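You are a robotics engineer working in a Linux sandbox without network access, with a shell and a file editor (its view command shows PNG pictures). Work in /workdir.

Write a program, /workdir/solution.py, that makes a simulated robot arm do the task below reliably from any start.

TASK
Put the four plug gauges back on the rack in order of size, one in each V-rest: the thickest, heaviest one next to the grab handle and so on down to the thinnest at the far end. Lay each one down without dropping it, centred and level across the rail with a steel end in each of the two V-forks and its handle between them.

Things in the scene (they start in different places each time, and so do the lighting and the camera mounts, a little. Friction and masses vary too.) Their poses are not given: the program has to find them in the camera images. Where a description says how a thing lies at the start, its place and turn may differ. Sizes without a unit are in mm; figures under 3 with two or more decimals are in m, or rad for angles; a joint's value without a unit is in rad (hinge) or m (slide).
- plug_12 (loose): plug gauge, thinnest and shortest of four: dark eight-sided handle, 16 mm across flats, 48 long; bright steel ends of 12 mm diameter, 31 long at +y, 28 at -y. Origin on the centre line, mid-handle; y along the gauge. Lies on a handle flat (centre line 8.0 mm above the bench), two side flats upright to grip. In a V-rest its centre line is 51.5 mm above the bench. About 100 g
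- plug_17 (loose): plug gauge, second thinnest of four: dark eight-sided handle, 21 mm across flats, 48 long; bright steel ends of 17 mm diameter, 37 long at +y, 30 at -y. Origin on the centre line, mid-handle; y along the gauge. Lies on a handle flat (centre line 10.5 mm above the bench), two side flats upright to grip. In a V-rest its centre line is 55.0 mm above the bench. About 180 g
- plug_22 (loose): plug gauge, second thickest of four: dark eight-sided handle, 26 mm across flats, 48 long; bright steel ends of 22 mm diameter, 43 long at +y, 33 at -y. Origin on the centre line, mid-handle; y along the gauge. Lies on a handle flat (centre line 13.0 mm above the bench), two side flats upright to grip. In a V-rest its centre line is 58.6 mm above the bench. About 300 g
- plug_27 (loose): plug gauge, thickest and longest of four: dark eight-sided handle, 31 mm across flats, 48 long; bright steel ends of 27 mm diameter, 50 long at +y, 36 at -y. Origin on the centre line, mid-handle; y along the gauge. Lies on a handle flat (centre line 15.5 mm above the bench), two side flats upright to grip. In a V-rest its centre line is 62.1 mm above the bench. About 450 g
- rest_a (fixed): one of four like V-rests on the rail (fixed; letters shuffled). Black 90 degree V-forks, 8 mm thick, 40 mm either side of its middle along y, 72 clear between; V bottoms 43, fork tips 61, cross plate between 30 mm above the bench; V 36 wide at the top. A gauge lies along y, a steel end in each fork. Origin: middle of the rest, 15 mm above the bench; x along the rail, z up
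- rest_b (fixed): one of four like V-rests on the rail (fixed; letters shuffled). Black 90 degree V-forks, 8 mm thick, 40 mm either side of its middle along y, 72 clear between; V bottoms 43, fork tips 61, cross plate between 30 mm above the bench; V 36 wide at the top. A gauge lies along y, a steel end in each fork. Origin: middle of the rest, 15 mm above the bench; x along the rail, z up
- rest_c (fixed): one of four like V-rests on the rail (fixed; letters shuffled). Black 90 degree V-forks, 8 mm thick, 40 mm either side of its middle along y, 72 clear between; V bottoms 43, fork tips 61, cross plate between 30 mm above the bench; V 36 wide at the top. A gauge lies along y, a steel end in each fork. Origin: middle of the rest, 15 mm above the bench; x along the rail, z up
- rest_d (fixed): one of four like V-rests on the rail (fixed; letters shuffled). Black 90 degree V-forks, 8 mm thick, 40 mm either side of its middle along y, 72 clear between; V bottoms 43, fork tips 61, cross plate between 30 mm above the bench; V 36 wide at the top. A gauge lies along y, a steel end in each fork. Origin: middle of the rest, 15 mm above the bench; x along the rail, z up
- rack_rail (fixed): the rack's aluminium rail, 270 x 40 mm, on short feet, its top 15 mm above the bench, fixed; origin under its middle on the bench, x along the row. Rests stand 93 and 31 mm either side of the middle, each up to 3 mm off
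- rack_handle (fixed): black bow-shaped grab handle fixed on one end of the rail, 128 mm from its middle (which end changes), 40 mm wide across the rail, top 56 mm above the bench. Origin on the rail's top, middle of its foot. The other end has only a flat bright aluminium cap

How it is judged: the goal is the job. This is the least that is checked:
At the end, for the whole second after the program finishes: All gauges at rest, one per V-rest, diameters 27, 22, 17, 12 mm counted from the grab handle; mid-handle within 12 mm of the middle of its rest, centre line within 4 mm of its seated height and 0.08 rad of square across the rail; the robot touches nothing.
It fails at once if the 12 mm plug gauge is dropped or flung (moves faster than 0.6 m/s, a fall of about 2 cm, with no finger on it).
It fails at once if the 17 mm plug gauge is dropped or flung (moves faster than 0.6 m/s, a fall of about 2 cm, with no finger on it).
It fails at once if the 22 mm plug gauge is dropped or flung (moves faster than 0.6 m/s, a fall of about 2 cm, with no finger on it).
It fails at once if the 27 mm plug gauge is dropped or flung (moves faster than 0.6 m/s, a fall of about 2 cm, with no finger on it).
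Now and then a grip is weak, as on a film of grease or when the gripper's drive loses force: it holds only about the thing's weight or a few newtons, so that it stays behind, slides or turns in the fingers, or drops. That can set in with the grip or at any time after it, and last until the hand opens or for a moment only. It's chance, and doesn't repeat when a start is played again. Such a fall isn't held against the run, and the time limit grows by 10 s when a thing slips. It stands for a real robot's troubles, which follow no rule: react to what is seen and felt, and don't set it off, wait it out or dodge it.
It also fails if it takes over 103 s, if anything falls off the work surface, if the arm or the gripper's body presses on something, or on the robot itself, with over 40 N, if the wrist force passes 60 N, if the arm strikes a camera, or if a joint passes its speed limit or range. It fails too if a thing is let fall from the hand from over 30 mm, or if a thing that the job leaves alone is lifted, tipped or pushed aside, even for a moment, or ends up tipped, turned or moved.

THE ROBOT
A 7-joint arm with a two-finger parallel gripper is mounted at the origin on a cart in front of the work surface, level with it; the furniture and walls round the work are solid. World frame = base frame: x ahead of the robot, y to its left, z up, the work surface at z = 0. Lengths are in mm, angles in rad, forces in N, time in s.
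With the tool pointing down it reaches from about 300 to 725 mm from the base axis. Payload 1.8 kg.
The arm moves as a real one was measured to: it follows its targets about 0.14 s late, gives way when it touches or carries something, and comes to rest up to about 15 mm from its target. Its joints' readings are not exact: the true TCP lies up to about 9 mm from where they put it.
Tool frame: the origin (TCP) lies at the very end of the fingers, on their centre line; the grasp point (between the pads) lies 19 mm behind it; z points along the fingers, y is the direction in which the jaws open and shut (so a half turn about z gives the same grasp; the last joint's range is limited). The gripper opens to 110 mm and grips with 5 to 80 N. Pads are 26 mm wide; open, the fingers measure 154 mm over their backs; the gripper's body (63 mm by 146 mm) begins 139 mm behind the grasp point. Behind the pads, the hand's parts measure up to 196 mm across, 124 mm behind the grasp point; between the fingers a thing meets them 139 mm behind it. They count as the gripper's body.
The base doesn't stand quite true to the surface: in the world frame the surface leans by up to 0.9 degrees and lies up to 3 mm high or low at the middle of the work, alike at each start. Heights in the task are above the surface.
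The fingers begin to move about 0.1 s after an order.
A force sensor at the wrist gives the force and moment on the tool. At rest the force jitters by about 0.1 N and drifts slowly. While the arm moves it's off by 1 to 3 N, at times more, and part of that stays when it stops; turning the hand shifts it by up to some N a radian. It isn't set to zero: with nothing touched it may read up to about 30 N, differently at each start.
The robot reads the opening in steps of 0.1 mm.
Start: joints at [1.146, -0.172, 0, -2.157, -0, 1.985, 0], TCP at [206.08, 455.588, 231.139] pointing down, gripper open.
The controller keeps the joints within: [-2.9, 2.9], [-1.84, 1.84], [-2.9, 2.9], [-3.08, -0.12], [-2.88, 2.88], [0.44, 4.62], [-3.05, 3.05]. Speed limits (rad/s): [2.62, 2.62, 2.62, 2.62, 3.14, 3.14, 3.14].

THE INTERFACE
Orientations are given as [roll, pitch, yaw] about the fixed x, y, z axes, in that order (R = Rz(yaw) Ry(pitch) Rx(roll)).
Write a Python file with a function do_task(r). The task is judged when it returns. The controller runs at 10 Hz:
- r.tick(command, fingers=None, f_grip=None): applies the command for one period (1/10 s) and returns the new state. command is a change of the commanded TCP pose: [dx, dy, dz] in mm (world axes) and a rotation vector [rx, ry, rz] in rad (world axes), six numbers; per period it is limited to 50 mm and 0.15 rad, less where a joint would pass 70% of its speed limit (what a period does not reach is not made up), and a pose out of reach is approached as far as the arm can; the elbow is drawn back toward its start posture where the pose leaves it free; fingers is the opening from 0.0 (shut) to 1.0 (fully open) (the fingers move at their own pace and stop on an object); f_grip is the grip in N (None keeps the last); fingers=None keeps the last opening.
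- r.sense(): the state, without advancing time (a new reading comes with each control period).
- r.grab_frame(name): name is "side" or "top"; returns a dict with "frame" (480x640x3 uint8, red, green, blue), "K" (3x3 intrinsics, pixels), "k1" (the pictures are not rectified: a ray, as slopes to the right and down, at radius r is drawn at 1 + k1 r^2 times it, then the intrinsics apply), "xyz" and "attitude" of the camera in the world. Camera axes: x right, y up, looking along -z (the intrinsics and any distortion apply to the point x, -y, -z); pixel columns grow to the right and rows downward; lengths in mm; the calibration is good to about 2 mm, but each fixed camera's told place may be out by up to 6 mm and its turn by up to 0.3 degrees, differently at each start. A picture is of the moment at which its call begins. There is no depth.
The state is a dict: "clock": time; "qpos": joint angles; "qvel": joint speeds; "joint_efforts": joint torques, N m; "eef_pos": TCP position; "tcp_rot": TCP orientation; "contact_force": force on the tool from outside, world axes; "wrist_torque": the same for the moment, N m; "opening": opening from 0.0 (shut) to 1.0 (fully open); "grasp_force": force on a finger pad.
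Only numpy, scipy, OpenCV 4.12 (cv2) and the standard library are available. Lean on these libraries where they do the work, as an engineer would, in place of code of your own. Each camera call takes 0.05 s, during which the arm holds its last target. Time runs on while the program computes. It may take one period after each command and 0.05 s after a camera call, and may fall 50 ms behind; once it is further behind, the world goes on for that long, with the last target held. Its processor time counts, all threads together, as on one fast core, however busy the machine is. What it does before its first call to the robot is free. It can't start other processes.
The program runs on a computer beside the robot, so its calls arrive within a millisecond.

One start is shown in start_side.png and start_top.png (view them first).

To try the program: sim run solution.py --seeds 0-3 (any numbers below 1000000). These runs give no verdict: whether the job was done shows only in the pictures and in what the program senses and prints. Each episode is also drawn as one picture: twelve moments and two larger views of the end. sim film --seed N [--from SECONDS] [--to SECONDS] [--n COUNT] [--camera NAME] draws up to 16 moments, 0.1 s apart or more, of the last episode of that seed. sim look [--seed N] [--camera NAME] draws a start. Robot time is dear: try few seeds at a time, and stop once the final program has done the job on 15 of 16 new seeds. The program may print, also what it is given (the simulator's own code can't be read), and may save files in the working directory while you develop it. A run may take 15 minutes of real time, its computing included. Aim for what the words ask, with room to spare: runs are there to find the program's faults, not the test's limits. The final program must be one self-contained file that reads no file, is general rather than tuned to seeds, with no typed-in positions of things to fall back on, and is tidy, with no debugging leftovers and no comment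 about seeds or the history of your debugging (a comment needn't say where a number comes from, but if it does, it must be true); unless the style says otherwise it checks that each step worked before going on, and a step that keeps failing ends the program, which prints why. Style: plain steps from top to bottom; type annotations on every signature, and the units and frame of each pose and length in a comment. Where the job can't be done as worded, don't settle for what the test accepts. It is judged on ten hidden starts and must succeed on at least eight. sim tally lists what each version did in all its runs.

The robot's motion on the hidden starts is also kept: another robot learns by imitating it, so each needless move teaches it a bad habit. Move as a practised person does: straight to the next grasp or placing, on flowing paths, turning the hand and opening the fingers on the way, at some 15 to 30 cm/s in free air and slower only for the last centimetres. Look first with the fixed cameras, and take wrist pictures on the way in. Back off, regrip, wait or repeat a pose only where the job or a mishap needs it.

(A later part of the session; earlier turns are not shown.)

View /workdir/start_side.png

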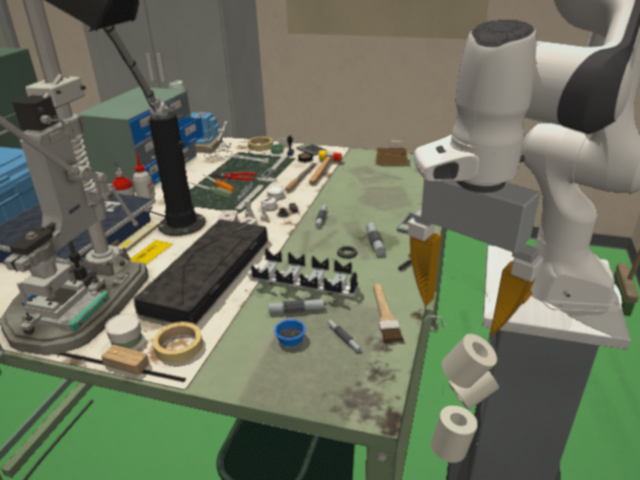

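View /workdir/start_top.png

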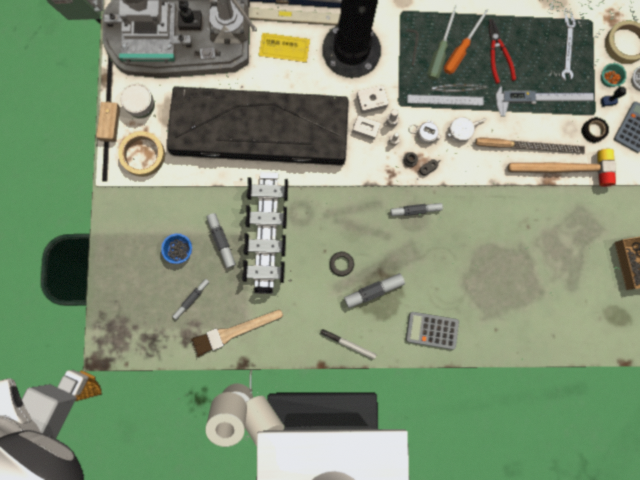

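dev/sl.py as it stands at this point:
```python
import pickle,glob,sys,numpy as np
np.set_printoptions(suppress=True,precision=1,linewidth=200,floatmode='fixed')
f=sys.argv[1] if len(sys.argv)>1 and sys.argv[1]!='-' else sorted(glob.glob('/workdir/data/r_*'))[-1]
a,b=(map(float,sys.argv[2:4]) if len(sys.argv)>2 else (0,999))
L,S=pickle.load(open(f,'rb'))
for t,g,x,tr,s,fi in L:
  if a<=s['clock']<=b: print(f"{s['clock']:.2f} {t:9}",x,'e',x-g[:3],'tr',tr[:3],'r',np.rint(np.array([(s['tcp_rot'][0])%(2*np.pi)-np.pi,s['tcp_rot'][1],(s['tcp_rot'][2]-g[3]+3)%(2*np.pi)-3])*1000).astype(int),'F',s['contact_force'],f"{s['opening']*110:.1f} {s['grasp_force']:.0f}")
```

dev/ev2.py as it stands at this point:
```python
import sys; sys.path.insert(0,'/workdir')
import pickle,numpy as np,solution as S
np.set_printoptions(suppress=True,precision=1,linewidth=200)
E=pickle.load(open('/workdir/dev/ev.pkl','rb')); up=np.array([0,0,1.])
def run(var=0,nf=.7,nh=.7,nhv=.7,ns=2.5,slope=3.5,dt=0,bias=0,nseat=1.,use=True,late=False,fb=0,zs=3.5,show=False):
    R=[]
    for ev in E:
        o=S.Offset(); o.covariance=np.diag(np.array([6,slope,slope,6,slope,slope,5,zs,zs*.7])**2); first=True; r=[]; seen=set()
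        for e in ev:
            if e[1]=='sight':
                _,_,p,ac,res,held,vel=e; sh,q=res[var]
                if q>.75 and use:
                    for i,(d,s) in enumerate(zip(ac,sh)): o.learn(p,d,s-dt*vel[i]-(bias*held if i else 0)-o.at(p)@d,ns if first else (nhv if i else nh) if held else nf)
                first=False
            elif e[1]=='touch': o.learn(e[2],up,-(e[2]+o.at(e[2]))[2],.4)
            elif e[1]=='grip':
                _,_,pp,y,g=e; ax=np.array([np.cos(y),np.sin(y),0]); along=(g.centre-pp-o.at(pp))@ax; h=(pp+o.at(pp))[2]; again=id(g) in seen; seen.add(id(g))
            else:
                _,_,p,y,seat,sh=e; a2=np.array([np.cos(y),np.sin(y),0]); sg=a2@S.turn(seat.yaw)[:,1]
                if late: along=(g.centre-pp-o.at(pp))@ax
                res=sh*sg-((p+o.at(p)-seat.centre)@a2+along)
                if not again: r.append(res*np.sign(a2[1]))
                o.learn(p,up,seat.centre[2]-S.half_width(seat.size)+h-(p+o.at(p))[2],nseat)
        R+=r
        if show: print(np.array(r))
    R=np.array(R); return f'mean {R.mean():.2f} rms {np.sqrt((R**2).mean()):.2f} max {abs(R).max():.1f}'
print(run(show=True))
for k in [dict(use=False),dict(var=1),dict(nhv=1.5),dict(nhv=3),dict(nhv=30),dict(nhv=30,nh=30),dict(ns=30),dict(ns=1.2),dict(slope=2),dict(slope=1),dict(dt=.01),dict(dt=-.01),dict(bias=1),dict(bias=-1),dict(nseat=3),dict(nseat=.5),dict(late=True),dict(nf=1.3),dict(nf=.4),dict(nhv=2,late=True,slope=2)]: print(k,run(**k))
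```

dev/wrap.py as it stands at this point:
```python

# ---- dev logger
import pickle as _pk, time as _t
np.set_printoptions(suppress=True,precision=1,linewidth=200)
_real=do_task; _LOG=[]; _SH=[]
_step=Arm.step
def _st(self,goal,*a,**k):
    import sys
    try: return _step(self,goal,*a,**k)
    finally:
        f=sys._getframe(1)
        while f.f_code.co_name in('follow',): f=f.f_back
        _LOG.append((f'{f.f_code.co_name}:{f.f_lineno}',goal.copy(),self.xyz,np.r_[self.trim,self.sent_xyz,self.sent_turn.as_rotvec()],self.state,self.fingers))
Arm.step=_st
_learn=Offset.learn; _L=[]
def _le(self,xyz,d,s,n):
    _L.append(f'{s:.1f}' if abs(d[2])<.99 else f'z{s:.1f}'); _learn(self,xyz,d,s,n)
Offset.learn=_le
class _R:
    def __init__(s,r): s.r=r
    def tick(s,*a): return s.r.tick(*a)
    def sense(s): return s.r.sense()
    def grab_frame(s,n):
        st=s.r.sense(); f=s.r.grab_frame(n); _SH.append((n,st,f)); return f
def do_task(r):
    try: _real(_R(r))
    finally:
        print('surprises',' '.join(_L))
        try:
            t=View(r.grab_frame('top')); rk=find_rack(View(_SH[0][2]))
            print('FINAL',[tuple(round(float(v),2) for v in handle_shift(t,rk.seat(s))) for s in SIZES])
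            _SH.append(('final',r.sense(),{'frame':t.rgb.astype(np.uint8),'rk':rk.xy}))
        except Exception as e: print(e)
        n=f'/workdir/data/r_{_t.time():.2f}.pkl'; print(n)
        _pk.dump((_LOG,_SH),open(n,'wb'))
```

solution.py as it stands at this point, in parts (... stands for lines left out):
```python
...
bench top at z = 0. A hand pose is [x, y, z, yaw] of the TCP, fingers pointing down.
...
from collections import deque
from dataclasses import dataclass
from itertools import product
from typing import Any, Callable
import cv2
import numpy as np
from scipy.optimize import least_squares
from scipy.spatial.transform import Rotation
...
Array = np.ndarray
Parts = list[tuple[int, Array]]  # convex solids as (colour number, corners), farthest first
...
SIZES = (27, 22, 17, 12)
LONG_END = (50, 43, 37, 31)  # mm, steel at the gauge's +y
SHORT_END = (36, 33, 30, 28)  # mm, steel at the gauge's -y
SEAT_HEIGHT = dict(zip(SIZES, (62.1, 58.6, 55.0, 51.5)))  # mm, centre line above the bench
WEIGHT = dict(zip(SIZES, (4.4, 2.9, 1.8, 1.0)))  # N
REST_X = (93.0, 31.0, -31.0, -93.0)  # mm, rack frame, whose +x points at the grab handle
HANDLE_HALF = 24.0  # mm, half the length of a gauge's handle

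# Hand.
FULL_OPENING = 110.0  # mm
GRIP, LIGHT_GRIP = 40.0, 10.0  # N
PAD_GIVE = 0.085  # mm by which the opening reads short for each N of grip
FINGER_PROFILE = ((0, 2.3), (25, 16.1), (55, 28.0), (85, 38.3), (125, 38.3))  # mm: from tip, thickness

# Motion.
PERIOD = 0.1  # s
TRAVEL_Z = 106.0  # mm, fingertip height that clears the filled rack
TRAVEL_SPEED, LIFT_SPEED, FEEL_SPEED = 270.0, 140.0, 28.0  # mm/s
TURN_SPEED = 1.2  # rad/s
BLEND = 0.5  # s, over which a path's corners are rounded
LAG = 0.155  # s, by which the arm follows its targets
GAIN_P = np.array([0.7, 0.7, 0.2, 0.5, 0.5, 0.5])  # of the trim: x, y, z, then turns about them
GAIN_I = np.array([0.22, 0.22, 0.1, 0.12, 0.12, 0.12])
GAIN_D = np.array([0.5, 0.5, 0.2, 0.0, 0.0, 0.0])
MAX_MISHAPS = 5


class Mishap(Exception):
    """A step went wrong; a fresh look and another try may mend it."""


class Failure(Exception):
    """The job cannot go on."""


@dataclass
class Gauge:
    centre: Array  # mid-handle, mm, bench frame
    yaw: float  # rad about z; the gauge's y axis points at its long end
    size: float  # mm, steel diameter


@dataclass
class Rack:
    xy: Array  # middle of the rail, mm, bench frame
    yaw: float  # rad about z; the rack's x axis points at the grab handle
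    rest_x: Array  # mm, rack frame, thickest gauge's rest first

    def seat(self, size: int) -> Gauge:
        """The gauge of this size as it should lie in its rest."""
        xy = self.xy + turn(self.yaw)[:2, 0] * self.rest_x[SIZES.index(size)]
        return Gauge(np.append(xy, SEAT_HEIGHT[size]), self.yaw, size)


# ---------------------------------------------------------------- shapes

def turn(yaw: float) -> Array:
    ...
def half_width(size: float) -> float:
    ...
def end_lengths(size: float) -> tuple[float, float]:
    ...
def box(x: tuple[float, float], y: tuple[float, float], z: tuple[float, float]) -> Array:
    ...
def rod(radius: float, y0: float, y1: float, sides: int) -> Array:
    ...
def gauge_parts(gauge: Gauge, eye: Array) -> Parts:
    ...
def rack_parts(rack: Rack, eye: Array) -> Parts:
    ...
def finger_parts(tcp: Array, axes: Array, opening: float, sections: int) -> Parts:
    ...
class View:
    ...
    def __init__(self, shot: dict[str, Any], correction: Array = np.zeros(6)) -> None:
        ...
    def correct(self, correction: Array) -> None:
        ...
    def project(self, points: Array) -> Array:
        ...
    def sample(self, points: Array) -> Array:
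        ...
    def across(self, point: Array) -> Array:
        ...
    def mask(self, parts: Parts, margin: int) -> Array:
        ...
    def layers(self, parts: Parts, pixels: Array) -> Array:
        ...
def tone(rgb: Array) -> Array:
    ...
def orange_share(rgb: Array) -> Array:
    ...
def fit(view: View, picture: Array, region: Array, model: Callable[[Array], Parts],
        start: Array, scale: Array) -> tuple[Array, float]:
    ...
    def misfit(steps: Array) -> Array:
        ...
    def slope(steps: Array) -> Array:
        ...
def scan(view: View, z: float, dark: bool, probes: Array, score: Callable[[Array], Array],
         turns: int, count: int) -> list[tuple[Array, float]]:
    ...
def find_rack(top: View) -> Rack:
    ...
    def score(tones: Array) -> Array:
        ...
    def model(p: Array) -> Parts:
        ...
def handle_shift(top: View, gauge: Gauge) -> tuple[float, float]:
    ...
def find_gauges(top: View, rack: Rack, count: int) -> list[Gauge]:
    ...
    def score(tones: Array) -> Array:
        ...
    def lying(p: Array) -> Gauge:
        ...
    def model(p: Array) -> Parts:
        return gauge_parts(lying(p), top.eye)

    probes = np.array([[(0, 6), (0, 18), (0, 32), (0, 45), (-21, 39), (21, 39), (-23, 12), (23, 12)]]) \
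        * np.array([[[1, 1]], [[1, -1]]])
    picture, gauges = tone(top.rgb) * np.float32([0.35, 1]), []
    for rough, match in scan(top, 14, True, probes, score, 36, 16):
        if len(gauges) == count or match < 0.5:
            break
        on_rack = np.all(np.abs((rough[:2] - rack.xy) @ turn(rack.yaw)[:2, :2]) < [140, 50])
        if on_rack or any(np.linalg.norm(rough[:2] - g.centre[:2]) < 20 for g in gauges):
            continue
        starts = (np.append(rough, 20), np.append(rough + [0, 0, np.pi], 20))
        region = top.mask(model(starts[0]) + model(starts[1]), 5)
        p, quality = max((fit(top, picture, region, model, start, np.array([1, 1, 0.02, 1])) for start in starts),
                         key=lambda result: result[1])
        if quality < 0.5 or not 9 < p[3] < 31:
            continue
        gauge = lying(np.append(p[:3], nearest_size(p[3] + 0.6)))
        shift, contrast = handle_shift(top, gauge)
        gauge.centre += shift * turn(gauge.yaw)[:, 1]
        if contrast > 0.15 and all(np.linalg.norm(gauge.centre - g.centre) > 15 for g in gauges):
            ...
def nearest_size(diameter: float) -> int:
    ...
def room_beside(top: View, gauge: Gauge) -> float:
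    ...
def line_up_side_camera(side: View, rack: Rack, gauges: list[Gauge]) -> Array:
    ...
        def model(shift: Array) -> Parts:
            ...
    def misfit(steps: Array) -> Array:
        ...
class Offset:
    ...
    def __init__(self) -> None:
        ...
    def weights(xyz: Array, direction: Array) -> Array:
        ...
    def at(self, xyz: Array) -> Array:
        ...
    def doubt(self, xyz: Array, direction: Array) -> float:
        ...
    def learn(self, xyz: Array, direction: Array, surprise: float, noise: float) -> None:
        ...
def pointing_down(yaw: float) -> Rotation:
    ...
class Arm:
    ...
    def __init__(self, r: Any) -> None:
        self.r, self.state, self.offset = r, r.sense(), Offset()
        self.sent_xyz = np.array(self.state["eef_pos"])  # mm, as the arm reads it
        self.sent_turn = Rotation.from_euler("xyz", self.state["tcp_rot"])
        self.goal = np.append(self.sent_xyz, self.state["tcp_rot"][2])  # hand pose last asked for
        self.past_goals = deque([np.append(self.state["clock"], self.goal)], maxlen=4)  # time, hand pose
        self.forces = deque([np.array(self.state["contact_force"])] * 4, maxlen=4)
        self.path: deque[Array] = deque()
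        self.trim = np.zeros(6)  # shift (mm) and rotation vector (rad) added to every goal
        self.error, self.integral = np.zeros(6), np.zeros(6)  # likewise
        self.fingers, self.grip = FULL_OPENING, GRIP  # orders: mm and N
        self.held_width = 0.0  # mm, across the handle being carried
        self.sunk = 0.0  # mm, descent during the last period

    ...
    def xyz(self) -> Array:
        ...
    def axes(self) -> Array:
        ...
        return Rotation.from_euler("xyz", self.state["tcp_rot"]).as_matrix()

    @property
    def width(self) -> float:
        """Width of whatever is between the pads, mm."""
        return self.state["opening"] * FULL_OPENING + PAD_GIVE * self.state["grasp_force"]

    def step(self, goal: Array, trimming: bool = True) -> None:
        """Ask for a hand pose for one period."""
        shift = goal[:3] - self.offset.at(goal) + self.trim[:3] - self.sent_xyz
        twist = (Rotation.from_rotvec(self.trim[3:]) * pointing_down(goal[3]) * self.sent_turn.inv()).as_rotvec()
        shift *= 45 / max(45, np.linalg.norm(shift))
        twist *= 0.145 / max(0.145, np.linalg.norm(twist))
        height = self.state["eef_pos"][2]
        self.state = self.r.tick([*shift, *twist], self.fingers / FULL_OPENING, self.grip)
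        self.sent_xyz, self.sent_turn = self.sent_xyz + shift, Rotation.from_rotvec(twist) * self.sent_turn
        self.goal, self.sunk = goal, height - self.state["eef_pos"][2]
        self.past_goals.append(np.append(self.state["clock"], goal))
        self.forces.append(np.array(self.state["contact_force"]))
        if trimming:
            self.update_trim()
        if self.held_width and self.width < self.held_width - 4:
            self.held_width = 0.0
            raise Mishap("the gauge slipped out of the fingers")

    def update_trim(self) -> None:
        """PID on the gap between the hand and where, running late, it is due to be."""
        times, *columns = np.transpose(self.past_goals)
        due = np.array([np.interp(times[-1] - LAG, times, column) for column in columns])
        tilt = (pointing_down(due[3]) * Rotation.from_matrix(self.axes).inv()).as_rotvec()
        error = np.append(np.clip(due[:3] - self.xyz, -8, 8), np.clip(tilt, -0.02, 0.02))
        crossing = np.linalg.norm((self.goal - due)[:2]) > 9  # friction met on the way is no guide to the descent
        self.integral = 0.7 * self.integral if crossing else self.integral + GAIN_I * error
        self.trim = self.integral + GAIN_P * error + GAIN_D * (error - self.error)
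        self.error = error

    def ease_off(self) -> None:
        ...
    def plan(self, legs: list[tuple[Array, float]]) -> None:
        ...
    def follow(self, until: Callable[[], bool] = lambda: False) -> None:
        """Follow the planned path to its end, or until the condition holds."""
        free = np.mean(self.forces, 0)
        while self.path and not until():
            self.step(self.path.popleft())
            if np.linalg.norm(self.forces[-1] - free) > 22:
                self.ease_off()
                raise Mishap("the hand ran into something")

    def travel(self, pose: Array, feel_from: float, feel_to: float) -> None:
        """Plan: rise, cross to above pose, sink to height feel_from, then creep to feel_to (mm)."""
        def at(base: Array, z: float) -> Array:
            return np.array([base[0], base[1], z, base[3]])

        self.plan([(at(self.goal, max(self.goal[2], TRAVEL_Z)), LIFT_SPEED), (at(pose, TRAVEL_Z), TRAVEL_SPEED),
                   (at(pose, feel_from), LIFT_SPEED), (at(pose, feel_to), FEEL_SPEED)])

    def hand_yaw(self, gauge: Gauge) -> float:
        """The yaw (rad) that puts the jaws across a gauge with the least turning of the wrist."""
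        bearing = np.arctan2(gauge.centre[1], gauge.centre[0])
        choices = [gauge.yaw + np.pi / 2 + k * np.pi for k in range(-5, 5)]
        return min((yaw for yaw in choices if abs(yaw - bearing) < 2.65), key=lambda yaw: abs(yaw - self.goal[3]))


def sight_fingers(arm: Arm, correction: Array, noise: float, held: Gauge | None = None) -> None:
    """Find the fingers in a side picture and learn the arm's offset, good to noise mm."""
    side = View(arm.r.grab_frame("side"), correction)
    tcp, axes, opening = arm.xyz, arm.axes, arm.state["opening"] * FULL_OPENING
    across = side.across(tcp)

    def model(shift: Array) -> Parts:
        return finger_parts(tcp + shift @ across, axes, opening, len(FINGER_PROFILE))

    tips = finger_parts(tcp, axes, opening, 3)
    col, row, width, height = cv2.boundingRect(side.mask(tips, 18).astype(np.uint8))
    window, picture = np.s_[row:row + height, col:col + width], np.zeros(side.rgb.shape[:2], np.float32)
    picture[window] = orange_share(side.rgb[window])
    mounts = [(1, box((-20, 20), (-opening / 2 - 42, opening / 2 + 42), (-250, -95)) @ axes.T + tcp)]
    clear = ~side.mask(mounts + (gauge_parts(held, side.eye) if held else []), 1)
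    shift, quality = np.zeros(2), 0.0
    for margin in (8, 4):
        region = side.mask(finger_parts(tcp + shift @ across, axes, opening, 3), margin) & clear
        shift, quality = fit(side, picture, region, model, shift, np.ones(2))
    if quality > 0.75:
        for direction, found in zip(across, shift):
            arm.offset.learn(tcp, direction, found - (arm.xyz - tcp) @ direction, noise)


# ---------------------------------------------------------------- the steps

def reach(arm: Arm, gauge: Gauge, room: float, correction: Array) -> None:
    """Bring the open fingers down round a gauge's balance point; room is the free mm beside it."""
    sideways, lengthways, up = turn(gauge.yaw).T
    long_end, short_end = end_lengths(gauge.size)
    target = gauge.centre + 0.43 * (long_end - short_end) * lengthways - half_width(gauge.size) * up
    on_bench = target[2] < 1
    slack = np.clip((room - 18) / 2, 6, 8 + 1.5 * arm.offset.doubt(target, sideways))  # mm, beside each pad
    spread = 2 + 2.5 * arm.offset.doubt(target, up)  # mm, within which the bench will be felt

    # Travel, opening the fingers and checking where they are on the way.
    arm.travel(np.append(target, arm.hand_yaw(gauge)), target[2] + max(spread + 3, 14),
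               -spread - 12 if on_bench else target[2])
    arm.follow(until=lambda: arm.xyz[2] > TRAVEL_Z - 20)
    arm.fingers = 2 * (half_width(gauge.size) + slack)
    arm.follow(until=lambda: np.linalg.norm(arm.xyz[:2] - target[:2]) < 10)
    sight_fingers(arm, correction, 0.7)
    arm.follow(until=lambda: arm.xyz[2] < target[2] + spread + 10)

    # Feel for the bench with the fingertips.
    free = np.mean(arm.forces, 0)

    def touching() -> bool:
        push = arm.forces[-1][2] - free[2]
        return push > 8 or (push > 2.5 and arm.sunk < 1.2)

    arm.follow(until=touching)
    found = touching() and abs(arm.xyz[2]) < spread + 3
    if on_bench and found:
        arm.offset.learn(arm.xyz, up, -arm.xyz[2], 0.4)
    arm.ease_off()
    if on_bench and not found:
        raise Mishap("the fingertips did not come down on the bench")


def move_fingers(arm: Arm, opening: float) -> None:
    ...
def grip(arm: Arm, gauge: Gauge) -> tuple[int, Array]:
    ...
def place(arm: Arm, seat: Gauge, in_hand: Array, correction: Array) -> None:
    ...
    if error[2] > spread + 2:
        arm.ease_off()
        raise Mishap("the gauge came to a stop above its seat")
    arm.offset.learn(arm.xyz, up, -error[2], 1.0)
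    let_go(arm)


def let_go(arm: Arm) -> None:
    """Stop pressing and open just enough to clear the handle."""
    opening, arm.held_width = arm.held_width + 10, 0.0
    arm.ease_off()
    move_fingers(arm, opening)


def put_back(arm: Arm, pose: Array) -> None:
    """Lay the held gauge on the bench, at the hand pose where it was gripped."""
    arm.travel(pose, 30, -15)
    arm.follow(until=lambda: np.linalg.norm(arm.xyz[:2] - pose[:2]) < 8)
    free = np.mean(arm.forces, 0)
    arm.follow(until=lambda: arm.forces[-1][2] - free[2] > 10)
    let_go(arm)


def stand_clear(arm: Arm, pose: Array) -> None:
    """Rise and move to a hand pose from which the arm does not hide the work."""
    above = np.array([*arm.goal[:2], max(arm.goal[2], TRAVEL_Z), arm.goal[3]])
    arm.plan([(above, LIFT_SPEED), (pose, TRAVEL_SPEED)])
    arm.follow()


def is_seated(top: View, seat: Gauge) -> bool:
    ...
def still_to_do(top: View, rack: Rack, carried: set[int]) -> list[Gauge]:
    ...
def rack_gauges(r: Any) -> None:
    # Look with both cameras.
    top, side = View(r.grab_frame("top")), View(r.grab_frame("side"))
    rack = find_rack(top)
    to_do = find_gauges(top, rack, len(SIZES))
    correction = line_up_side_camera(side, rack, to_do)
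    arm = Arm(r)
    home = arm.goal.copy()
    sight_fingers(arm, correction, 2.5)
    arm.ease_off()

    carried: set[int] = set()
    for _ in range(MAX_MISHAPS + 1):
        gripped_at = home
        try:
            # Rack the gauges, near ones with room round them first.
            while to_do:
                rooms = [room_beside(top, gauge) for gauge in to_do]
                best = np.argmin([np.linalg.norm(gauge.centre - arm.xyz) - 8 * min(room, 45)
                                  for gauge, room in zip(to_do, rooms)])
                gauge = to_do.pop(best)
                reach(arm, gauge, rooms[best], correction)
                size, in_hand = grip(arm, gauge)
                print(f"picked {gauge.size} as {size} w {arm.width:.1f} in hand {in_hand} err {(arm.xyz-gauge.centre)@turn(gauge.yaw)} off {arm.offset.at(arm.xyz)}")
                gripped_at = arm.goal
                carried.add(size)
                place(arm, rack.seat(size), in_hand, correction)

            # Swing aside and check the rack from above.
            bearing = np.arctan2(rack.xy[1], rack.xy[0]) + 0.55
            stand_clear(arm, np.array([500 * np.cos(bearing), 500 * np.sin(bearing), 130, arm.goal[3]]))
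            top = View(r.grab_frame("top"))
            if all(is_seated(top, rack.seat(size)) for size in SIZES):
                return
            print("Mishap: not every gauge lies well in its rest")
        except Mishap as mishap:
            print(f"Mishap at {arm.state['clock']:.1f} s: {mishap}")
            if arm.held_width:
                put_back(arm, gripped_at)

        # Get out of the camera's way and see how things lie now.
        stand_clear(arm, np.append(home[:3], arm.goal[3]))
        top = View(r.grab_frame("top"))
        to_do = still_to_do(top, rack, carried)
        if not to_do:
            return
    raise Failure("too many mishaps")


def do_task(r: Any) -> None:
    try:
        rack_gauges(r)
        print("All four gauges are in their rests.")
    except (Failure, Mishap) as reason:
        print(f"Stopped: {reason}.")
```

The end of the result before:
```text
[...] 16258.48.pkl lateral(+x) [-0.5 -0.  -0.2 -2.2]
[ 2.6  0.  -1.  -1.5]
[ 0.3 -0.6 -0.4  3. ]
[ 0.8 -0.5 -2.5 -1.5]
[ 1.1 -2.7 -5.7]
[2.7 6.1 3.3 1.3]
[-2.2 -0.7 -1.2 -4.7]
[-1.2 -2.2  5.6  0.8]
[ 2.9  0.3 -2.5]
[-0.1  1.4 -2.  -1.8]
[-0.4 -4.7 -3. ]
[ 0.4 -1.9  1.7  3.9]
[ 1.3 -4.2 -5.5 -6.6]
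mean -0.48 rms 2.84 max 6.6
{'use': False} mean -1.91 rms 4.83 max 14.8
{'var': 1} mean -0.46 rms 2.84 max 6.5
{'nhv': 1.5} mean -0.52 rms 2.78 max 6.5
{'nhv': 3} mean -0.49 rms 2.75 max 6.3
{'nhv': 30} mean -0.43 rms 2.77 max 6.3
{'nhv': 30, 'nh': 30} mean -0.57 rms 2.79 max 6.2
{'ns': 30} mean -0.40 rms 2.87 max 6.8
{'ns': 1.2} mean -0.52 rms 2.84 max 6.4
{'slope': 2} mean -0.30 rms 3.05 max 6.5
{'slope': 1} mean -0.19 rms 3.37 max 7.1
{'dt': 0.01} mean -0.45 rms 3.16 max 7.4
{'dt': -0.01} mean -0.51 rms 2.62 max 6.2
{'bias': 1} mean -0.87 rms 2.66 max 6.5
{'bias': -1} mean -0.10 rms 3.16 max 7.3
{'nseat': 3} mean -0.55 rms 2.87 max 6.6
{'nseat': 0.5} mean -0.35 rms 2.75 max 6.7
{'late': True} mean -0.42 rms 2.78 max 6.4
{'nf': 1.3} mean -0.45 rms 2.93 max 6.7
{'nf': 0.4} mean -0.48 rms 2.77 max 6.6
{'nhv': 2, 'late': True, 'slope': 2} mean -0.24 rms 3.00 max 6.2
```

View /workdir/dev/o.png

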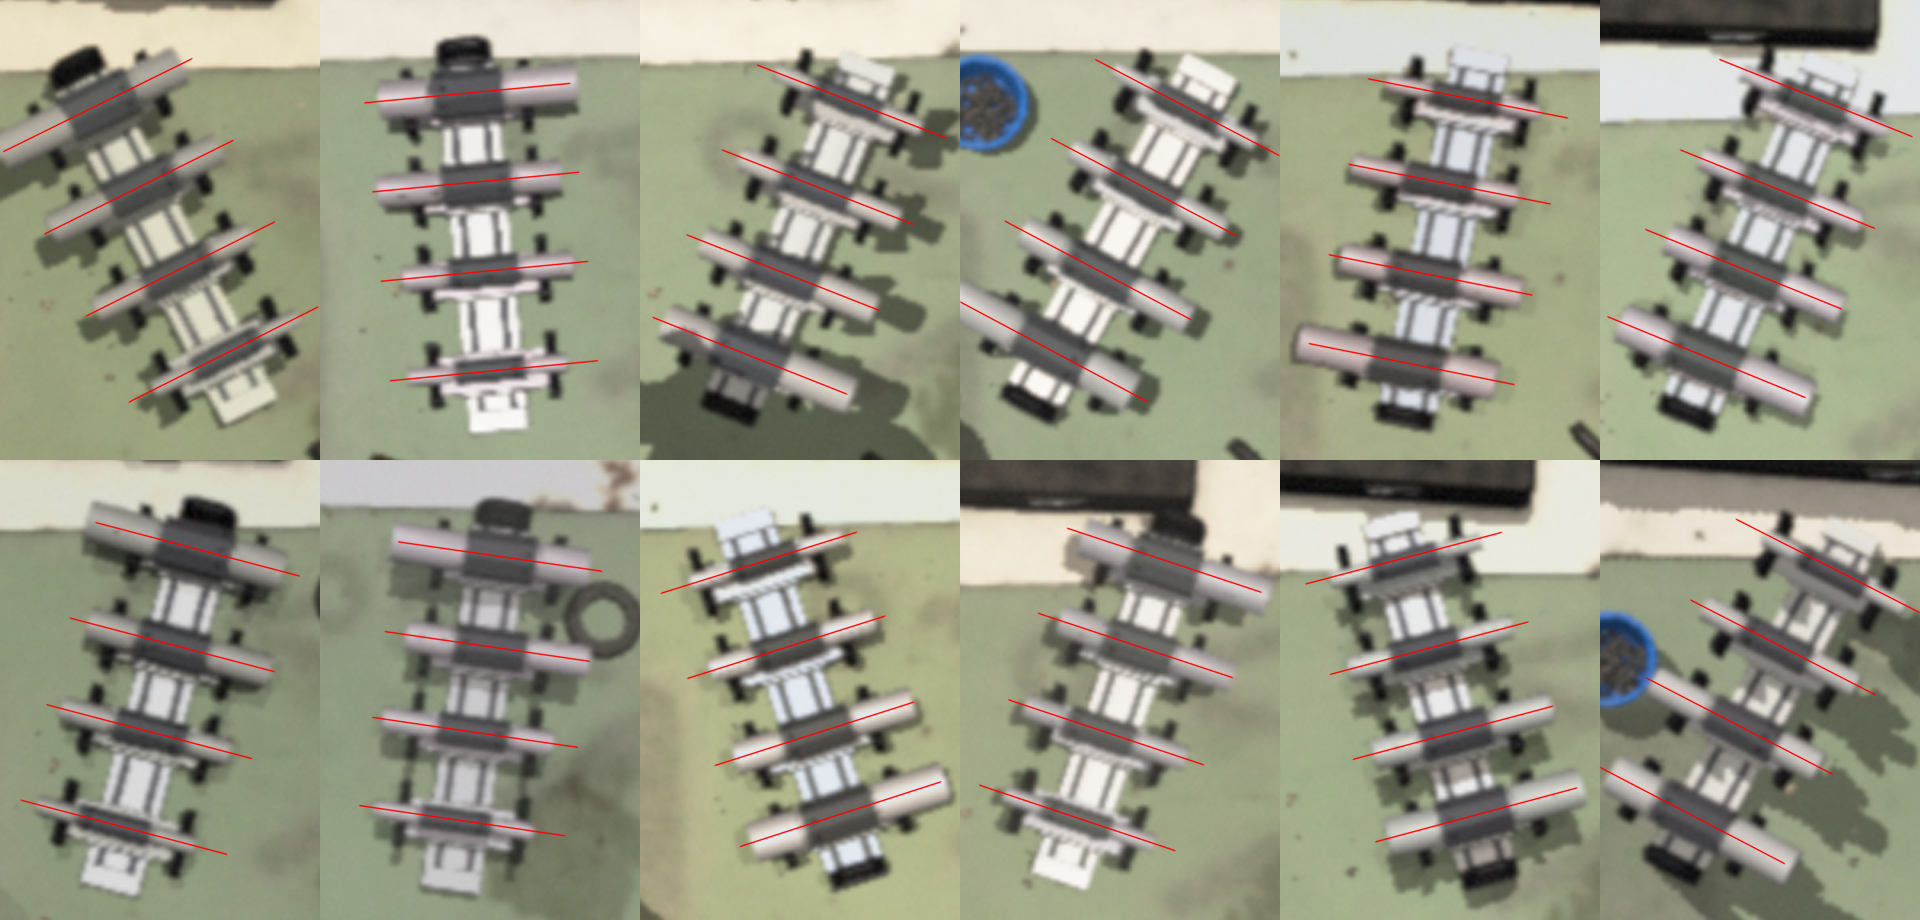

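```bash
cd /workdir; python3 - <<'E'
s=open('dev/ev2.py').read()
s=s.replace("(bias*held if i else 0)","(bias*held+fb if i else 0)").replace("R=[]\n","R=[];X=[];Y=[]\n").replace("                if not again:","                X.append((p+o.at(p)-seat.centre)@S.turn(seat.yaw)[:,0]*np.sign(np.cos(seat.yaw))); Y.append(o.at(p))\n                if not again:")
s=s.replace("max {abs(R).max():.1f}'","max {abs(R).max():.1f} lat {np.mean(X):.2f} {np.std(X):.2f} off {np.mean(Y,0)} {np.std(Y,0)}'")
s=s[:s.index("print(run(show")]+'''
for dt in(0,-.01,-.02,-.03,-.04):
  for fb in(0,1,2,3): print(dt,fb,run(dt=dt,fb=fb,nhv=1.2,nf=.5))
# regress raw vertical readings
A=[];b=[];A2=[];b2=[]
for n,ev in enumerate(E):
  for e in ev[1:]:
    if e[1]=='sight' and e[4][0][1]>.75:
      one=np.eye(len(E))[n]; p=e[2]; f=np.r_[one,one*p[1]/300,p[0]/300,e[5]]
      A.append(np.r_[f,e[6][1]]); b.append(e[4][0][0][1]); A2.append(np.r_[f,e[6][0]]); b2.append(e[4][0][0][0])
for a,y in((A,b),(A2,b2)):
  w=np.linalg.lstsq(a,y,rcond=None)[0]; print([round(v,4) for v in w[-3:]],np.std(np.array(a)@w-y))
'''
open('dev/ev2.py','w').write(s)
E
python3 dev/ev2.py
```

```text
0 0 mean -0.53 rms 2.77 max 6.5 lat 2.12 1.35 off [-2.8 -6.3 -6.5] [3.9 3.1 1.1]
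0 1 mean -0.54 rms 2.19 max 5.5 lat 1.32 1.08 off [-3.4 -4.6 -6.6] [3.9 3.1 1.1]
0 2 mean -0.55 rms 1.74 max 4.5 lat 0.53 1.06 off [-4.  -2.9 -6.7] [3.9 3.  1. ]
0 3 mean -0.56 rms 1.55 max 3.4 lat -0.27 1.29 off [-4.6 -1.2 -6.7] [3.9 3.  1. ]
-0.01 0 mean -0.55 rms 2.46 max 6.0 lat 1.54 1.09 off [-3.2 -5.  -6.6] [3.9 3.  1.1]
-0.01 1 mean -0.55 rms 1.96 max 5.0 lat 0.75 1.02 off [-3.8 -3.3 -6.7] [3.9 3.  1.1]
-0.01 2 mean -0.56 rms 1.65 max 4.0 lat -0.05 1.21 off [-4.4 -1.6 -6.7] [3.9 3.  1. ]
-0.01 3 mean -0.57 rms 1.65 max 3.8 lat -0.84 1.59 off [-5.   0.1 -6.8] [3.9 3.  1. ]
-0.02 0 mean -0.59 rms 2.29 max 5.5 lat 0.95 1.02 off [-3.6 -3.6 -6.6] [3.9 3.  1.1]
-0.02 1 mean -0.60 rms 1.92 max 4.5 lat 0.16 1.19 off [-4.2 -1.9 -6.7] [3.9 3.  1.1]
-0.02 2 mean -0.61 rms 1.80 max 3.4 lat -0.64 1.54 off [-4.8 -0.2 -6.8] [4. 3. 1.]
-0.02 3 mean -0.62 rms 1.98 max 5.4 lat -1.43 1.98 off [-5.5  1.4 -6.8] [4.  3.  0.9]
-0.03 0 mean -0.62 rms 2.28 max 5.0 lat 0.38 1.18 off [-4.1 -2.3 -6.7] [4.  3.  1.1]
-0.03 1 mean -0.63 rms 2.07 max 4.0 lat -0.41 1.50 off [-4.7 -0.6 -6.7] [4.  3.  1.1]
-0.03 2 mean -0.64 rms 2.12 max 4.6 lat -1.21 1.93 off [-5.3  1.1 -6.8] [4.  3.1 1. ]
-0.03 3 mean -0.65 rms 2.41 max 7.0 lat -2.00 2.40 off [-5.9  2.8 -6.9] [4.  3.1 1. ]
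-0.04 0 mean -0.72 rms 2.47 max 5.0 lat -0.18 1.49 off [-4.5 -1.  -6.7] [4.  3.1 1.1]
-0.04 1 mean -0.73 rms 2.42 max 5.3 lat -0.98 1.89 off [-5.1  0.7 -6.8] [4.  3.1 1.1]
-0.04 2 mean -0.81 rms 2.68 max 6.2 lat -1.76 2.33 off [-5.7  2.4 -6.9] [4.1 3.1 1. ]
-0.04 3 mean -0.82 rms 3.00 max 8.6 lat -2.55 2.82 off [-6.3  4.1 -6.9] [4.1 3.2 1. ]
[np.float64(-2.649), np.float64(0.0321), np.float64(-0.0001)] 0.9218170273025289
[np.float64(0.5228), np.float64(0.3731), np.float64(0.003)] 0.4376431130692975
```

```bash
cd /workdir; python3 dev/sl.py data/r_1799216149.43.pkl 18.6 20.5; python3 dev/sl.py data/r_1799216231.61.pkl 17 18.9; sim film --seed 10 --from 17.4 --to 19.5 --n 12 --camera side
```

```text
18.68 reach:579 [501.6 228.3  10.7] e [0.0 0.5 4.5] tr [ 1.2 -1.7  0.3] r [ 7  4 -1] F [-1.8  5.4  0.9] 34.5 0
18.78 reach:588 [501.7 229.1   7.0] e [0.2 1.3 3.6] tr [ 1.1 -2.4  0.1] r [7 3 1] F [-1.8  6.2  1.3] 34.5 0
18.88 reach:588 [501.8 228.8   4.7] e [0.2 1.0 4.1] tr [ 1.2 -1.9 -0.1] r [5 2 1] F [-2.6  6.0  0.7] 34.5 0
18.98 reach:588 [501.8 227.8   2.8] e [ 0.3 -0.0  5.0] tr [ 1.1 -0.9 -0.3] r [4 2 0] F [-2.2  5.8  1.4] 34.5 0
19.08 reach:588 [501.9 227.2   0.7] e [ 0.3 -0.6  5.7] tr [ 0.9 -0.5 -0.5] r [2 1 0] F [-2.7  5.8  1.5] 34.5 0
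19.18 reach:588 [502.0 227.3  -0.5] e [ 0.5 -0.6  7.2] tr [ 0.7 -0.7 -1.3] r [1 1 0] F [-4.4  5.1  9.6] 34.5 4
19.28 move_fingers:602 [502.0 227.6  -0.2] e [0.1 0.0 0.1] tr [ 0.2 -0.2  2.0] r [-1  1  1] F [-4.3  4.9  7.5] 34.5 3
19.38 move_fingers:602 [502.7 227.5   0.2] e [ 0.8 -0.1  0.5] tr [ 0.2 -0.2  2.0] r [-2  0  1] F [-1.3  5.7  4.1] 13.2 41
19.48 move_fingers:602 [502.7 227.5   0.1] e [ 0.8 -0.1  0.4] tr [ 0.2 -0.2  2.0] r [-3  0  2] F [-2.5  5.8  4.9] 13.2 41
19.58 place:629 [502.7 227.5   0.1] e [ 0.8 -0.1 -1.5] tr [-1.0 -0.1  1.8] r [-5  0  3] F [-2.1  5.8  3.3] 13.0 17
19.68 place:629 [502.7 227.5   0.1] e [ 0.8 -0.1 -5.9] tr [-0.8 -0.1  2.3] r [-6  0  3] F [-1.9  6.2  2.3] 14.5 7
19.78 place:629 [503.0 227.4   0.5] e [  1.1  -0.2 -12.5] tr [-1.4 -0.0  3.5] r [-7  0  4] F [-1.9  6.0 -0.1] 14.4 7
19.88 place:629 [503.6 226.8   2.5] e [  1.7  -0.7 -20.1] tr [-2.3  0.8  5.1] r [-9 -1  3] F [-1.9  5.9 -1.0] 14.4 7
19.98 place:629 [503.4 226.1   8.4] e [  1.5  -1.5 -26.2] tr [-2.1  1.7  5.6] r [-9  1  0] F [-2.4  6.4 -0.6] 13.7 7
20.08 place:629 [503.8 226.4  20.4] e [  1.9  -1.2 -28.3] tr [-3.1  1.3  6.0] r [-9  1 -1] F [-1.9  6.3  0.7] 3.0 0
20.18 stand_clear:675 [504.7 227.2  35.8] e [  2.8  -0.4 -14.8] tr [-4.6  0.5  5.6] r [-9 -1 -1] F [-1.7  6.2  2.9] 0.5 0
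20.28 stand_clear:675 [505.0 227.7  48.0] e [ 3.1  0.1 -7.0] tr [-5.2  0.3  4.8] r [-10  -6   0] F [-2.2  5.3  1.7] 0.5 0
20.38 stand_clear:675 [504.0 227.4  55.1] e [ 2.1 -0.2 -6.8] tr [-4.3  0.9  3.6] r [-10  -6   0] F [-1.9  6.5  0.9] 0.5 0
20.48 stand_clear:675 [502.3 226.5  59.3] e [  0.4  -1.0 -12.2] tr [-2.8  2.1  4.9] r [-9 -3  0] F [-2.3  6.2  0.7] 0.5 0
17.02 reach:579 [540.3 364.5  16.5] e [0.1 0.8 7.5] tr [ 2.8 -0.9  1.4] r [ 9 -2  4] F [1.3 8.5 4.2] 41.8 0
17.12 reach:579 [540.4 364.1  10.2] e [0.2 0.5 4.5] tr [ 2.4 -0.7  1.4] r [ 8 -1  4] F [0.5 7.7 4.4] 41.8 0
17.23 reach:588 [541.0 363.9   6.5] e [0.8 0.2 3.7] tr [ 1.5 -0.6  1.3] r [ 6 -1  4] F [1.5 8.3 4.8] 41.8 0
17.32 reach:588 [541.5 363.8   4.4] e [1.3 0.1 4.3] tr [ 0.9 -0.6  1.0] r [4 0 4] F [1.3 7.5 4.4] 41.8 0
17.43 reach:588 [541.5 363.7   2.6] e [1.3 0.0 5.3] tr [ 0.9 -0.6  0.7] r [2 0 4] F [2.1 7.4 5.4] 41.8 0
17.52 reach:588 [541.6 363.7   1.3] e [1.4 0.1 6.8] tr [ 0.5 -0.7  0.1] r [0 0 4] F [0.1 7.0 9.9] 41.8 3
17.62 reach:588 [541.6 363.7   1.2] e [1.4 0.1 9.5] tr [ 0.2 -0.7 -1.2] r [-1  1  4] F [-0.2  7.2 10.6] 41.8 3
17.73 move_fingers:602 [542.0 362.6   0.3] e [-0.0  0.0 -0.0] tr [-0.8  0.2  2.0] r [-2  2  5] F [-0.1  7.1 10.8] 41.8 3
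17.82 move_fingers:602 [543.5 362.5   0.8] e [ 1.5 -0.1  0.4] tr [-0.8  0.2  2.0] r [-5  0  4] F [2.0 8.5 6.8] 18.4 40
17.93 move_fingers:602 [543.6 362.4   0.7] e [ 1.5 -0.3  0.4] tr [-0.8  0.2  2.0] r [-6  1  4] F [1.6 7.7 6.4] 18.4 41
18.02 place:629 [543.6 362.3   0.7] e [ 1.5 -0.3 -1.5] tr [-3.0  0.6  1.8] r [-7  2  5] F [1.8 8.1 7.0] 17.9 23
18.12 place:629 [543.5 362.3   0.7] e [ 1.5 -0.3 -6.0] tr [-2.5  0.5  2.3] r [-8  2  5] F [1.7 8.0 5.5] 20.1 5
18.23 place:629 [543.7 362.4   1.1] e [  1.7  -0.2 -12.5] tr [-3.1  0.4  3.5] r [-9  2  6] F [1.2 7.5 3.8] 20.1 4
18.32 place:629 [543.8 362.4   3.3] e [  1.7  -0.2 -19.8] tr [-3.5  0.5  4.9] r [-9  2  5] F [1.7 8.2 3.4] 20.1 4
18.43 place:629 [543.6 361.9   9.8] e [  1.5  -0.7 -25.4] tr [-3.5  1.3  5.7] r [-8  3  3] F [1.3 8.1 3.5] 19.9 4
18.52 place:629 [543.6 361.8  21.9] e [  1.6  -0.8 -27.3] tr [-4.1  1.4  5.5] r [-8  3  0] F [2.0 7.7 4.0] 7.2 1
18.62 stand_clear:675 [544.1 362.4  37.7] e [  2.1  -0.2 -13.4] tr [-5.1  0.6  5.0] r [-9  2 -2] F [1.8 8.1 3.5] 0.9 0
18.73 stand_clear:675 [544.2 362.9  49.8] e [ 2.1  0.3 -5.8] tr [-5.4  0.2  4.2] r [-11  -1  -3] F [1.7 8.8 5.0] 0.5 0
18.82 stand_clear:675 [543.2 362.7  56.2] e [ 1.1  0.1 -6.4] tr [-4.4  0.7  3.3] r [-11  -1  -4] F [1.4 8.3 4.1] 0.5 0
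picture: /workdir/pics/part_0_10.png
```

View /workdir/pics/part_0_10.png

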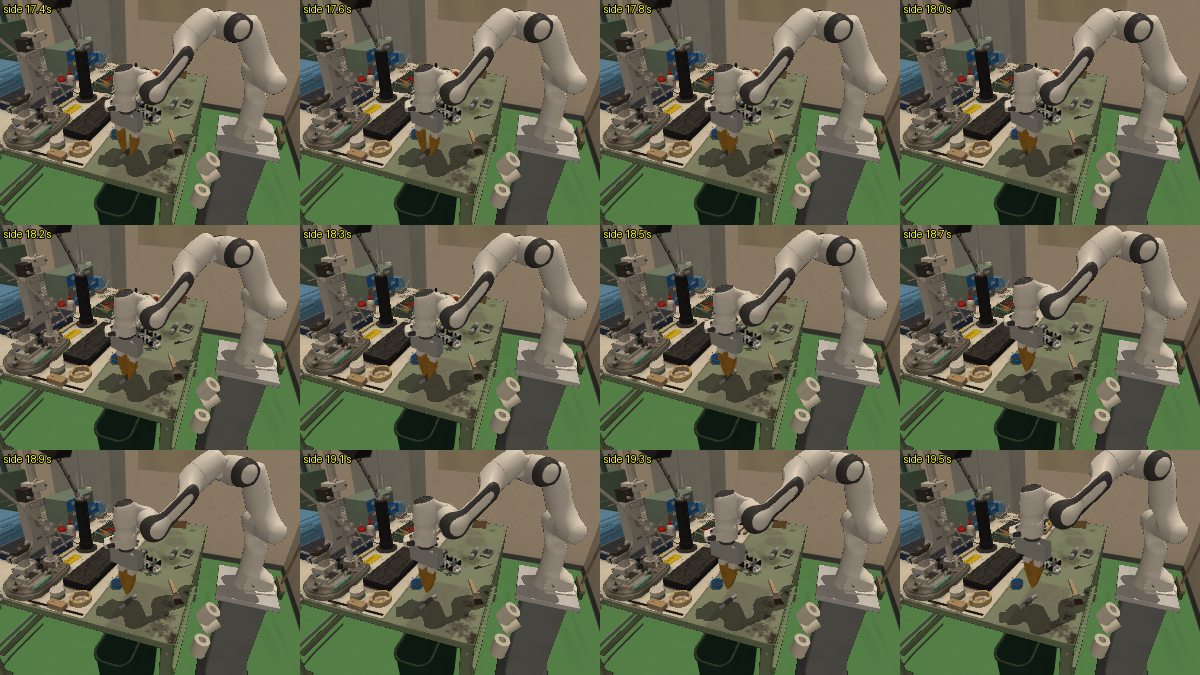

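```bash
cd /workdir; python3 - <<'E'
s=open('solution.py').read()
def rep(a,b):
    global s
    assert s.count(a)==1,a
    s=s.replace(a,b)
rep("((0, 2.3), (25, 16.1), (55, 28.0), (85, 38.3), (125, 38.3))  # mm: from tip, thickness","((3, 2.3), (28, 16.1), (58, 28.0), (88, 38.3), (128, 38.3))  # mm: height above TCP, thickness")
rep("(-250, -95)","(-250, -98)")
rep("40.0, 10.0","40.0, 6.0")
rep("* 4, maxlen=4)\n        self.path","* 9, maxlen=9)\n        self.path")
rep("""        self.integral = 0.7 * self.integral if crossing else self.integral + GAIN_I * error
""","""        self.integral += GAIN_I * error
        if crossing:
            self.integral[[0, 1, 3, 4, 5]] *= 0.5
""")
rep("""    def step(self""",'''    @property
    def usual_force(self) -> Array:
        """The wrist force over the last second, N: the zero against which a touch is felt."""
        return np.median(self.forces, 0)

    def step(self''')
rep("""        free = np.mean(self.forces, 0)
""","""        free = self.usual_force
""")
rep("""        self.plan([(at(self.goal, max(self.goal[2], TRAVEL_Z)), LIFT_SPEED), (at(pose, TRAVEL_Z), TRAVEL_SPEED),
""","""        height = TRAVEL_Z if self.distance_to(pose) > 30 else np.clip(self.goal[2], pose[2] + 50, TRAVEL_Z)
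        self.plan([(at(self.goal, max(self.goal[2], height)), LIFT_SPEED), (at(pose, height), TRAVEL_SPEED),
""")
rep("""    def hand_yaw(""",'''    def distance_to(self, point: Array) -> float:
        """Level distance from the TCP to a point or hand pose, mm."""
        return np.linalg.norm(self.xyz[:2] - point[:2])

    def hand_yaw(''')
rep("arm.xyz[2] > TRAVEL_Z - 20)","arm.xyz[2] > TRAVEL_Z - 20 or arm.distance_to(target) < 30)")
rep("np.linalg.norm(arm.xyz[:2] - target[:2]) < 10","arm.distance_to(target) < 10")
rep("sight_fingers(arm, correction, 0.7)","sight_fingers(arm, correction, 0.6)")
rep("    free = np.mean(arm.forces, 0)\n\n    def touching","    free = arm.usual_force\n\n    def touching")
rep("(room - 18) / 2, 6,","(room - 18) / 2, 5,")
a=s.index("def grip("); b=s.index("def let_go(")
s=s[:a]+'''def take(arm: Arm, gauge: Gauge, rack: Rack) -> Load:
    """Close on the handle and set off for the gauge's seat; a grip that gives way is made again."""
    opening = arm.fingers
    for _ in range(3):
        arm.grip = GRIP
        move_fingers(arm, 0.0)
        as_seen = abs(arm.width - 2 * half_width(gauge.size)) < 3
        size = int(gauge.size) if as_seen else nearest_size(arm.width - 4)
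        if abs(arm.width - 2 * half_width(size)) > 3:
            move_fingers(arm, opening)
            raise Mishap("the fingers closed on no handle")

        floor = gauge.centre[2] - half_width(gauge.size)
        in_hand = np.array([(gauge.centre - arm.xyz) @ arm.axes[:, 0], 0.0, arm.xyz[2] - floor - half_width(size)])
        seat, gripped_z = rack.seat(size), arm.xyz[2]
        yaw = arm.hand_yaw(seat)
        pose = np.append(seat.centre - pointing_down(yaw).apply(in_hand), yaw)
        arm.held_width = arm.width
        arm.travel(pose, pose[2] + 18, pose[2] - 35)
        arm.follow(until=lambda: arm.xyz[2] > gripped_z + 1.5 or arm.state["grasp_force"] < GRIP / 2)
        if arm.xyz[2] > gripped_z + 1.5:
            print(f"picked {gauge.size} as {size} w {arm.width:.1f} in hand {in_hand} off {arm.offset.at(arm.xyz)}")
            return Load(seat, in_hand, pose)
        print("The grip went weak; gripping again.")
        let_go(arm)
    raise Mishap("the grip stays weak")


def lay_down(arm: Arm, load: Load, correction: Array) -> None:
    """Carry the gauge on to its rest, seat it by feel and let go."""
    along_rail, _, up = turn(load.seat.yaw).T
    seat_z = load.pose[2]

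    # Travel, checking where the fingers are on the way.
    arm.follow(until=lambda: arm.distance_to(load.pose) < 8)
    sight_fingers(arm, correction, 0.9, Gauge(arm.xyz + arm.axes @ load.in_hand, load.seat.yaw, load.seat.size))
    arm.follow(until=lambda: arm.xyz[2] < seat_z + 16)

    # Sink until the forks carry the gauge, yielding along the rail so that the V centres it.
    # Stopping high means that it has slid or turned in the fingers: a light grip lets it settle.
    free, give = arm.usual_force, 0.0
    tolerance = 3 + 1.5 * arm.offset.doubt(load.pose, up)  # mm
    while arm.path:
        push, high = arm.forces[-1] - free, arm.xyz[2] - seat_z
        stopped = push[2] > WEIGHT[load.seat.size] + 3 and arm.sunk < 0.6
        if (stopped and high < tolerance) or high < -tolerance - 3 or push[2] > 28:
            break
        if stopped:
            arm.grip = LIGHT_GRIP
        touching = push[2] > 1.5
        if touching:
            give += np.clip(0.4 * push @ along_rail, -1.5, 1.5)
        arm.step(arm.path.popleft() + np.append(give * along_rail, 0), trimming=not touching)
    high = arm.xyz[2] - seat_z
    print(f"seated {load.seat.size}: {(arm.xyz - load.pose[:3]) @ turn(load.seat.yaw)} grip {arm.grip}")
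    if high > tolerance + 3 or arm.forces[-1][2] - free[2] < WEIGHT[load.seat.size] / 2:
        arm.grip = GRIP
        arm.ease_off()
        raise Mishap("the gauge found no seat")
    if arm.grip == GRIP and abs(high) < tolerance:
        arm.offset.learn(arm.xyz, up, -high, 0.8)
    let_go(arm)


'''+s[b:]
rep("""@dataclass
class Rack:""",'''@dataclass
class Load:
    seat: Gauge  # where the held gauge belongs
    in_hand: Array  # its mid-handle, mm, tool frame
    pose: Array  # hand pose that seats it


@dataclass
class Rack:''')
rep("np.linalg.norm(arm.xyz[:2] - pose[:2]) < 8)\n    free = np.mean(arm.forces, 0)","arm.distance_to(pose) < 8)\n    free = arm.usual_force")
rep("def stand_clear(",'''def left_behind(arm: Arm, gauge: Gauge, correction: Array) -> Gauge | None:
    """Lift the hand off a gauge that did not come along, and find it again with the side camera."""
    arm.plan([(np.array([*arm.goal[:2], max(arm.goal[2], 75), arm.goal[3]]), LIFT_SPEED)])
    arm.follow()
    side = View(arm.r.grab_frame("side"), correction)

    def moved(p: Array) -> Gauge:
        return Gauge(gauge.centre + [p[0], p[1], 0], gauge.yaw + p[2], gauge.size)

    picture, p, quality = tone(side.rgb) * np.float32([0.35, 1]), np.zeros(3), 0.0
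    for margin in (6, 4):
        p, quality = fit(side, picture, side.mask(gauge_parts(moved(p), side.eye), margin),
                         lambda q: gauge_parts(moved(q), side.eye), p, np.array([1, 1, 0.02]))
    print('left behind', p, quality)
    return moved(p) if quality > 0.72 and np.linalg.norm(p[:2]) < 20 else None


def stand_clear(''')
a=s.index("    carried: set[int] = set()"); b=s.index("def do_task")
s=s[:a]+'''    carried: set[int] = set()
    for _ in range(MAX_MISHAPS + 1):
        try:
            # Rack the gauges, near ones with room round them first.
            while to_do:
                to_do.sort(key=lambda g: arm.distance_to(g.centre) - 8 * min(g.room, 45))
                gauge = to_do.pop(0)
                reach(arm, gauge, correction)
                gripped_at = arm.goal
                load = take(arm, gauge, rack)
                carried.add(load.seat.size)
                lay_down(arm, load, correction)

            # Swing aside and check the rack from above.
            bearing = np.arctan2(rack.xy[1], rack.xy[0]) + 0.55
            stand_clear(arm, np.array([500 * np.cos(bearing), 500 * np.sin(bearing), 130, arm.goal[3]]))
            top = View(r.grab_frame("top"))
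            if all(is_seated(top, rack.seat(size)) for size in SIZES):
                return
            print("Not every gauge lies well in its rest.")
        except Mishap as mishap:
            print(f"At {arm.state['clock']:.1f} s {mishap}.")
            if arm.held_width:
                put_back(arm, gripped_at)
            elif isinstance(mishap, Slip) and arm.distance_to(gauge.centre) < 20:
                if found := left_behind(arm, gauge, correction):
                    to_do.append(found)
                    continue

        # Get out of the camera's way and see how things lie now.
        stand_clear(arm, np.append(home[:3], arm.goal[3]))
        to_do = still_to_do(View(r.grab_frame("top")), rack, carried)
        if not to_do:
            return
    raise Failure("too many mishaps")


'''+s[b:]
rep('raise Mishap("the gauge slipped','raise Slip("the gauge slipped')
rep("class Failure(",'''class Slip(Mishap):
    """The gauge is no longer between the fingers."""


class Failure(''')
rep("    size: float  # mm, steel diameter\n","    size: float  # mm, steel diameter\n    room: float = 0.0  # mm, free on either side of the handle\n")
rep("        if contrast > 0.15 and","        gauge.room = room_beside(top, gauge)\n        if contrast > 0.15 and")
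rep("gauge: Gauge, room: float, correction","gauge: Gauge, correction")
rep("; room is the free mm beside it.",".")
rep("(room - 18)","(gauge.room - 18)")
rep("gauge.yaw + p[2], gauge.size)","gauge.yaw + p[2], gauge.size, gauge.room)")
open('solution.py','w').write(s)
E
cat > dev/inject.py <<'E'

# ---- dev fault injection: open the fingers in mid-carry, at given distances from the seat
_PLAN=eval(open('/workdir/dev/plan.txt').read()); _cur=[None]
_lay=lay_down
def lay_down(arm,load,c):
    _cur[0]=(load,_PLAN.pop(0)) if _PLAN else None
    try: return _lay(arm,load,c)
    finally: _cur[0]=None
_st2=Arm.step
def _inj(self,goal,*a,**k):
    if _cur[0] and _cur[0][1] is not None:
        load,d=_cur[0]
        if (self.distance_to(load.pose)<d if d>0 else self.xyz[2]>-d):
            print('INJECT',d,self.xyz); _cur[0]=None
            self.fingers=self.width+6; _st2(self,goal,*a,**k); _st2(self,self.path.popleft()); self.fingers=0.; return
    return _st2(self,goal,*a,**k)
Arm.step=_inj
E
sed -i "s/while f.f_code.co_name in('follow',)/while f.f_code.co_name in('follow','_inj')/" dev/wrap.py
echo "[-3,None,120,None,30]" > dev/plan.txt; cat solution.py dev/wrap.py dev/inject.py > dev/faulty.py; sim run dev/faulty.py --seeds 12
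```

```text
seed 12: ran (46.61 s, 0.71 s of it while the program computed)
  peaks (forces smoothed over 0.04 s; joint_speed as a share of its limit): {'wrist_N': 11.23, 'joint_speed': 0.39}
  printed:
    picked 22.0 as 22 w 26.8 in hand [  3.6   0.  -12.4] off [-1.6  1.2 -5.2]
    INJECT -3 [436.  284.4   5.9]
    At 4.8 s the gauge slipped out of the fingers.
    left behind [-5.3 -3.8  0.1] 0.8207252125405565
    picked 22.0 as 22 w 26.8 in hand [  4.5   0.  -12.4] off [-2.1  1.7 -5.2]
    seated 22: [ 0.1 -1.2  0.9] grip 40.0
    picked 27.0 as 27 w 31.9 in hand [  6.2   0.  -15. ] off [-5.1  2.  -6.6]
    INJECT 120 [470.2  13.5 102.1]
    At 16.5 s the gauge slipped out of the fingers.
    picked 12.0 as 12 w 16.6 in hand [ 0.7  0.  -7.2] off [-1.6  0.3 -6.4]
    seated 12: [-2.4 -2.4  0.1] grip 40.0
    picked 27.0 as 27 w 31.9 in hand [ -4.8   0.  -14.9] off [-4.4  1.4 -6.3]
    INJECT 30 [468.4 107.4  99.3]
    At 31.8 s the gauge slipped out of the fingers.
    picked 17.0 as 17 w 21.8 in hand [ 4.1  0.  -9.8] off [-5.5  0.4 -7.4]
    seated 17: [-1.9 -0.9 -0.4] grip 40.0
    All four gauges are in their rests.
    surprises -1.8 -5.3 3.3 -2.0 z-0.4 0.6 -0.8 z0.0 0.9 -1.1 z-0.9 -0.4 -0.9 z0.2 -0.5 0.1 z-1.7 -0.7 4.2 z-0.1 0.6 -0.5 z0.2 0.3 -0.3 -0.4 -0.5 z-0.6 0.0 0.7 z0.4
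    FINAL [(-2.0, 0.81), (-0.5, 0.69), (2.0, 0.67), (-6.0, 0.71)]
    /workdir/data/r_1799216572.07.pkl
seed 12 drawn, picture: /workdir/pics/film_27_12.png
1 run
```

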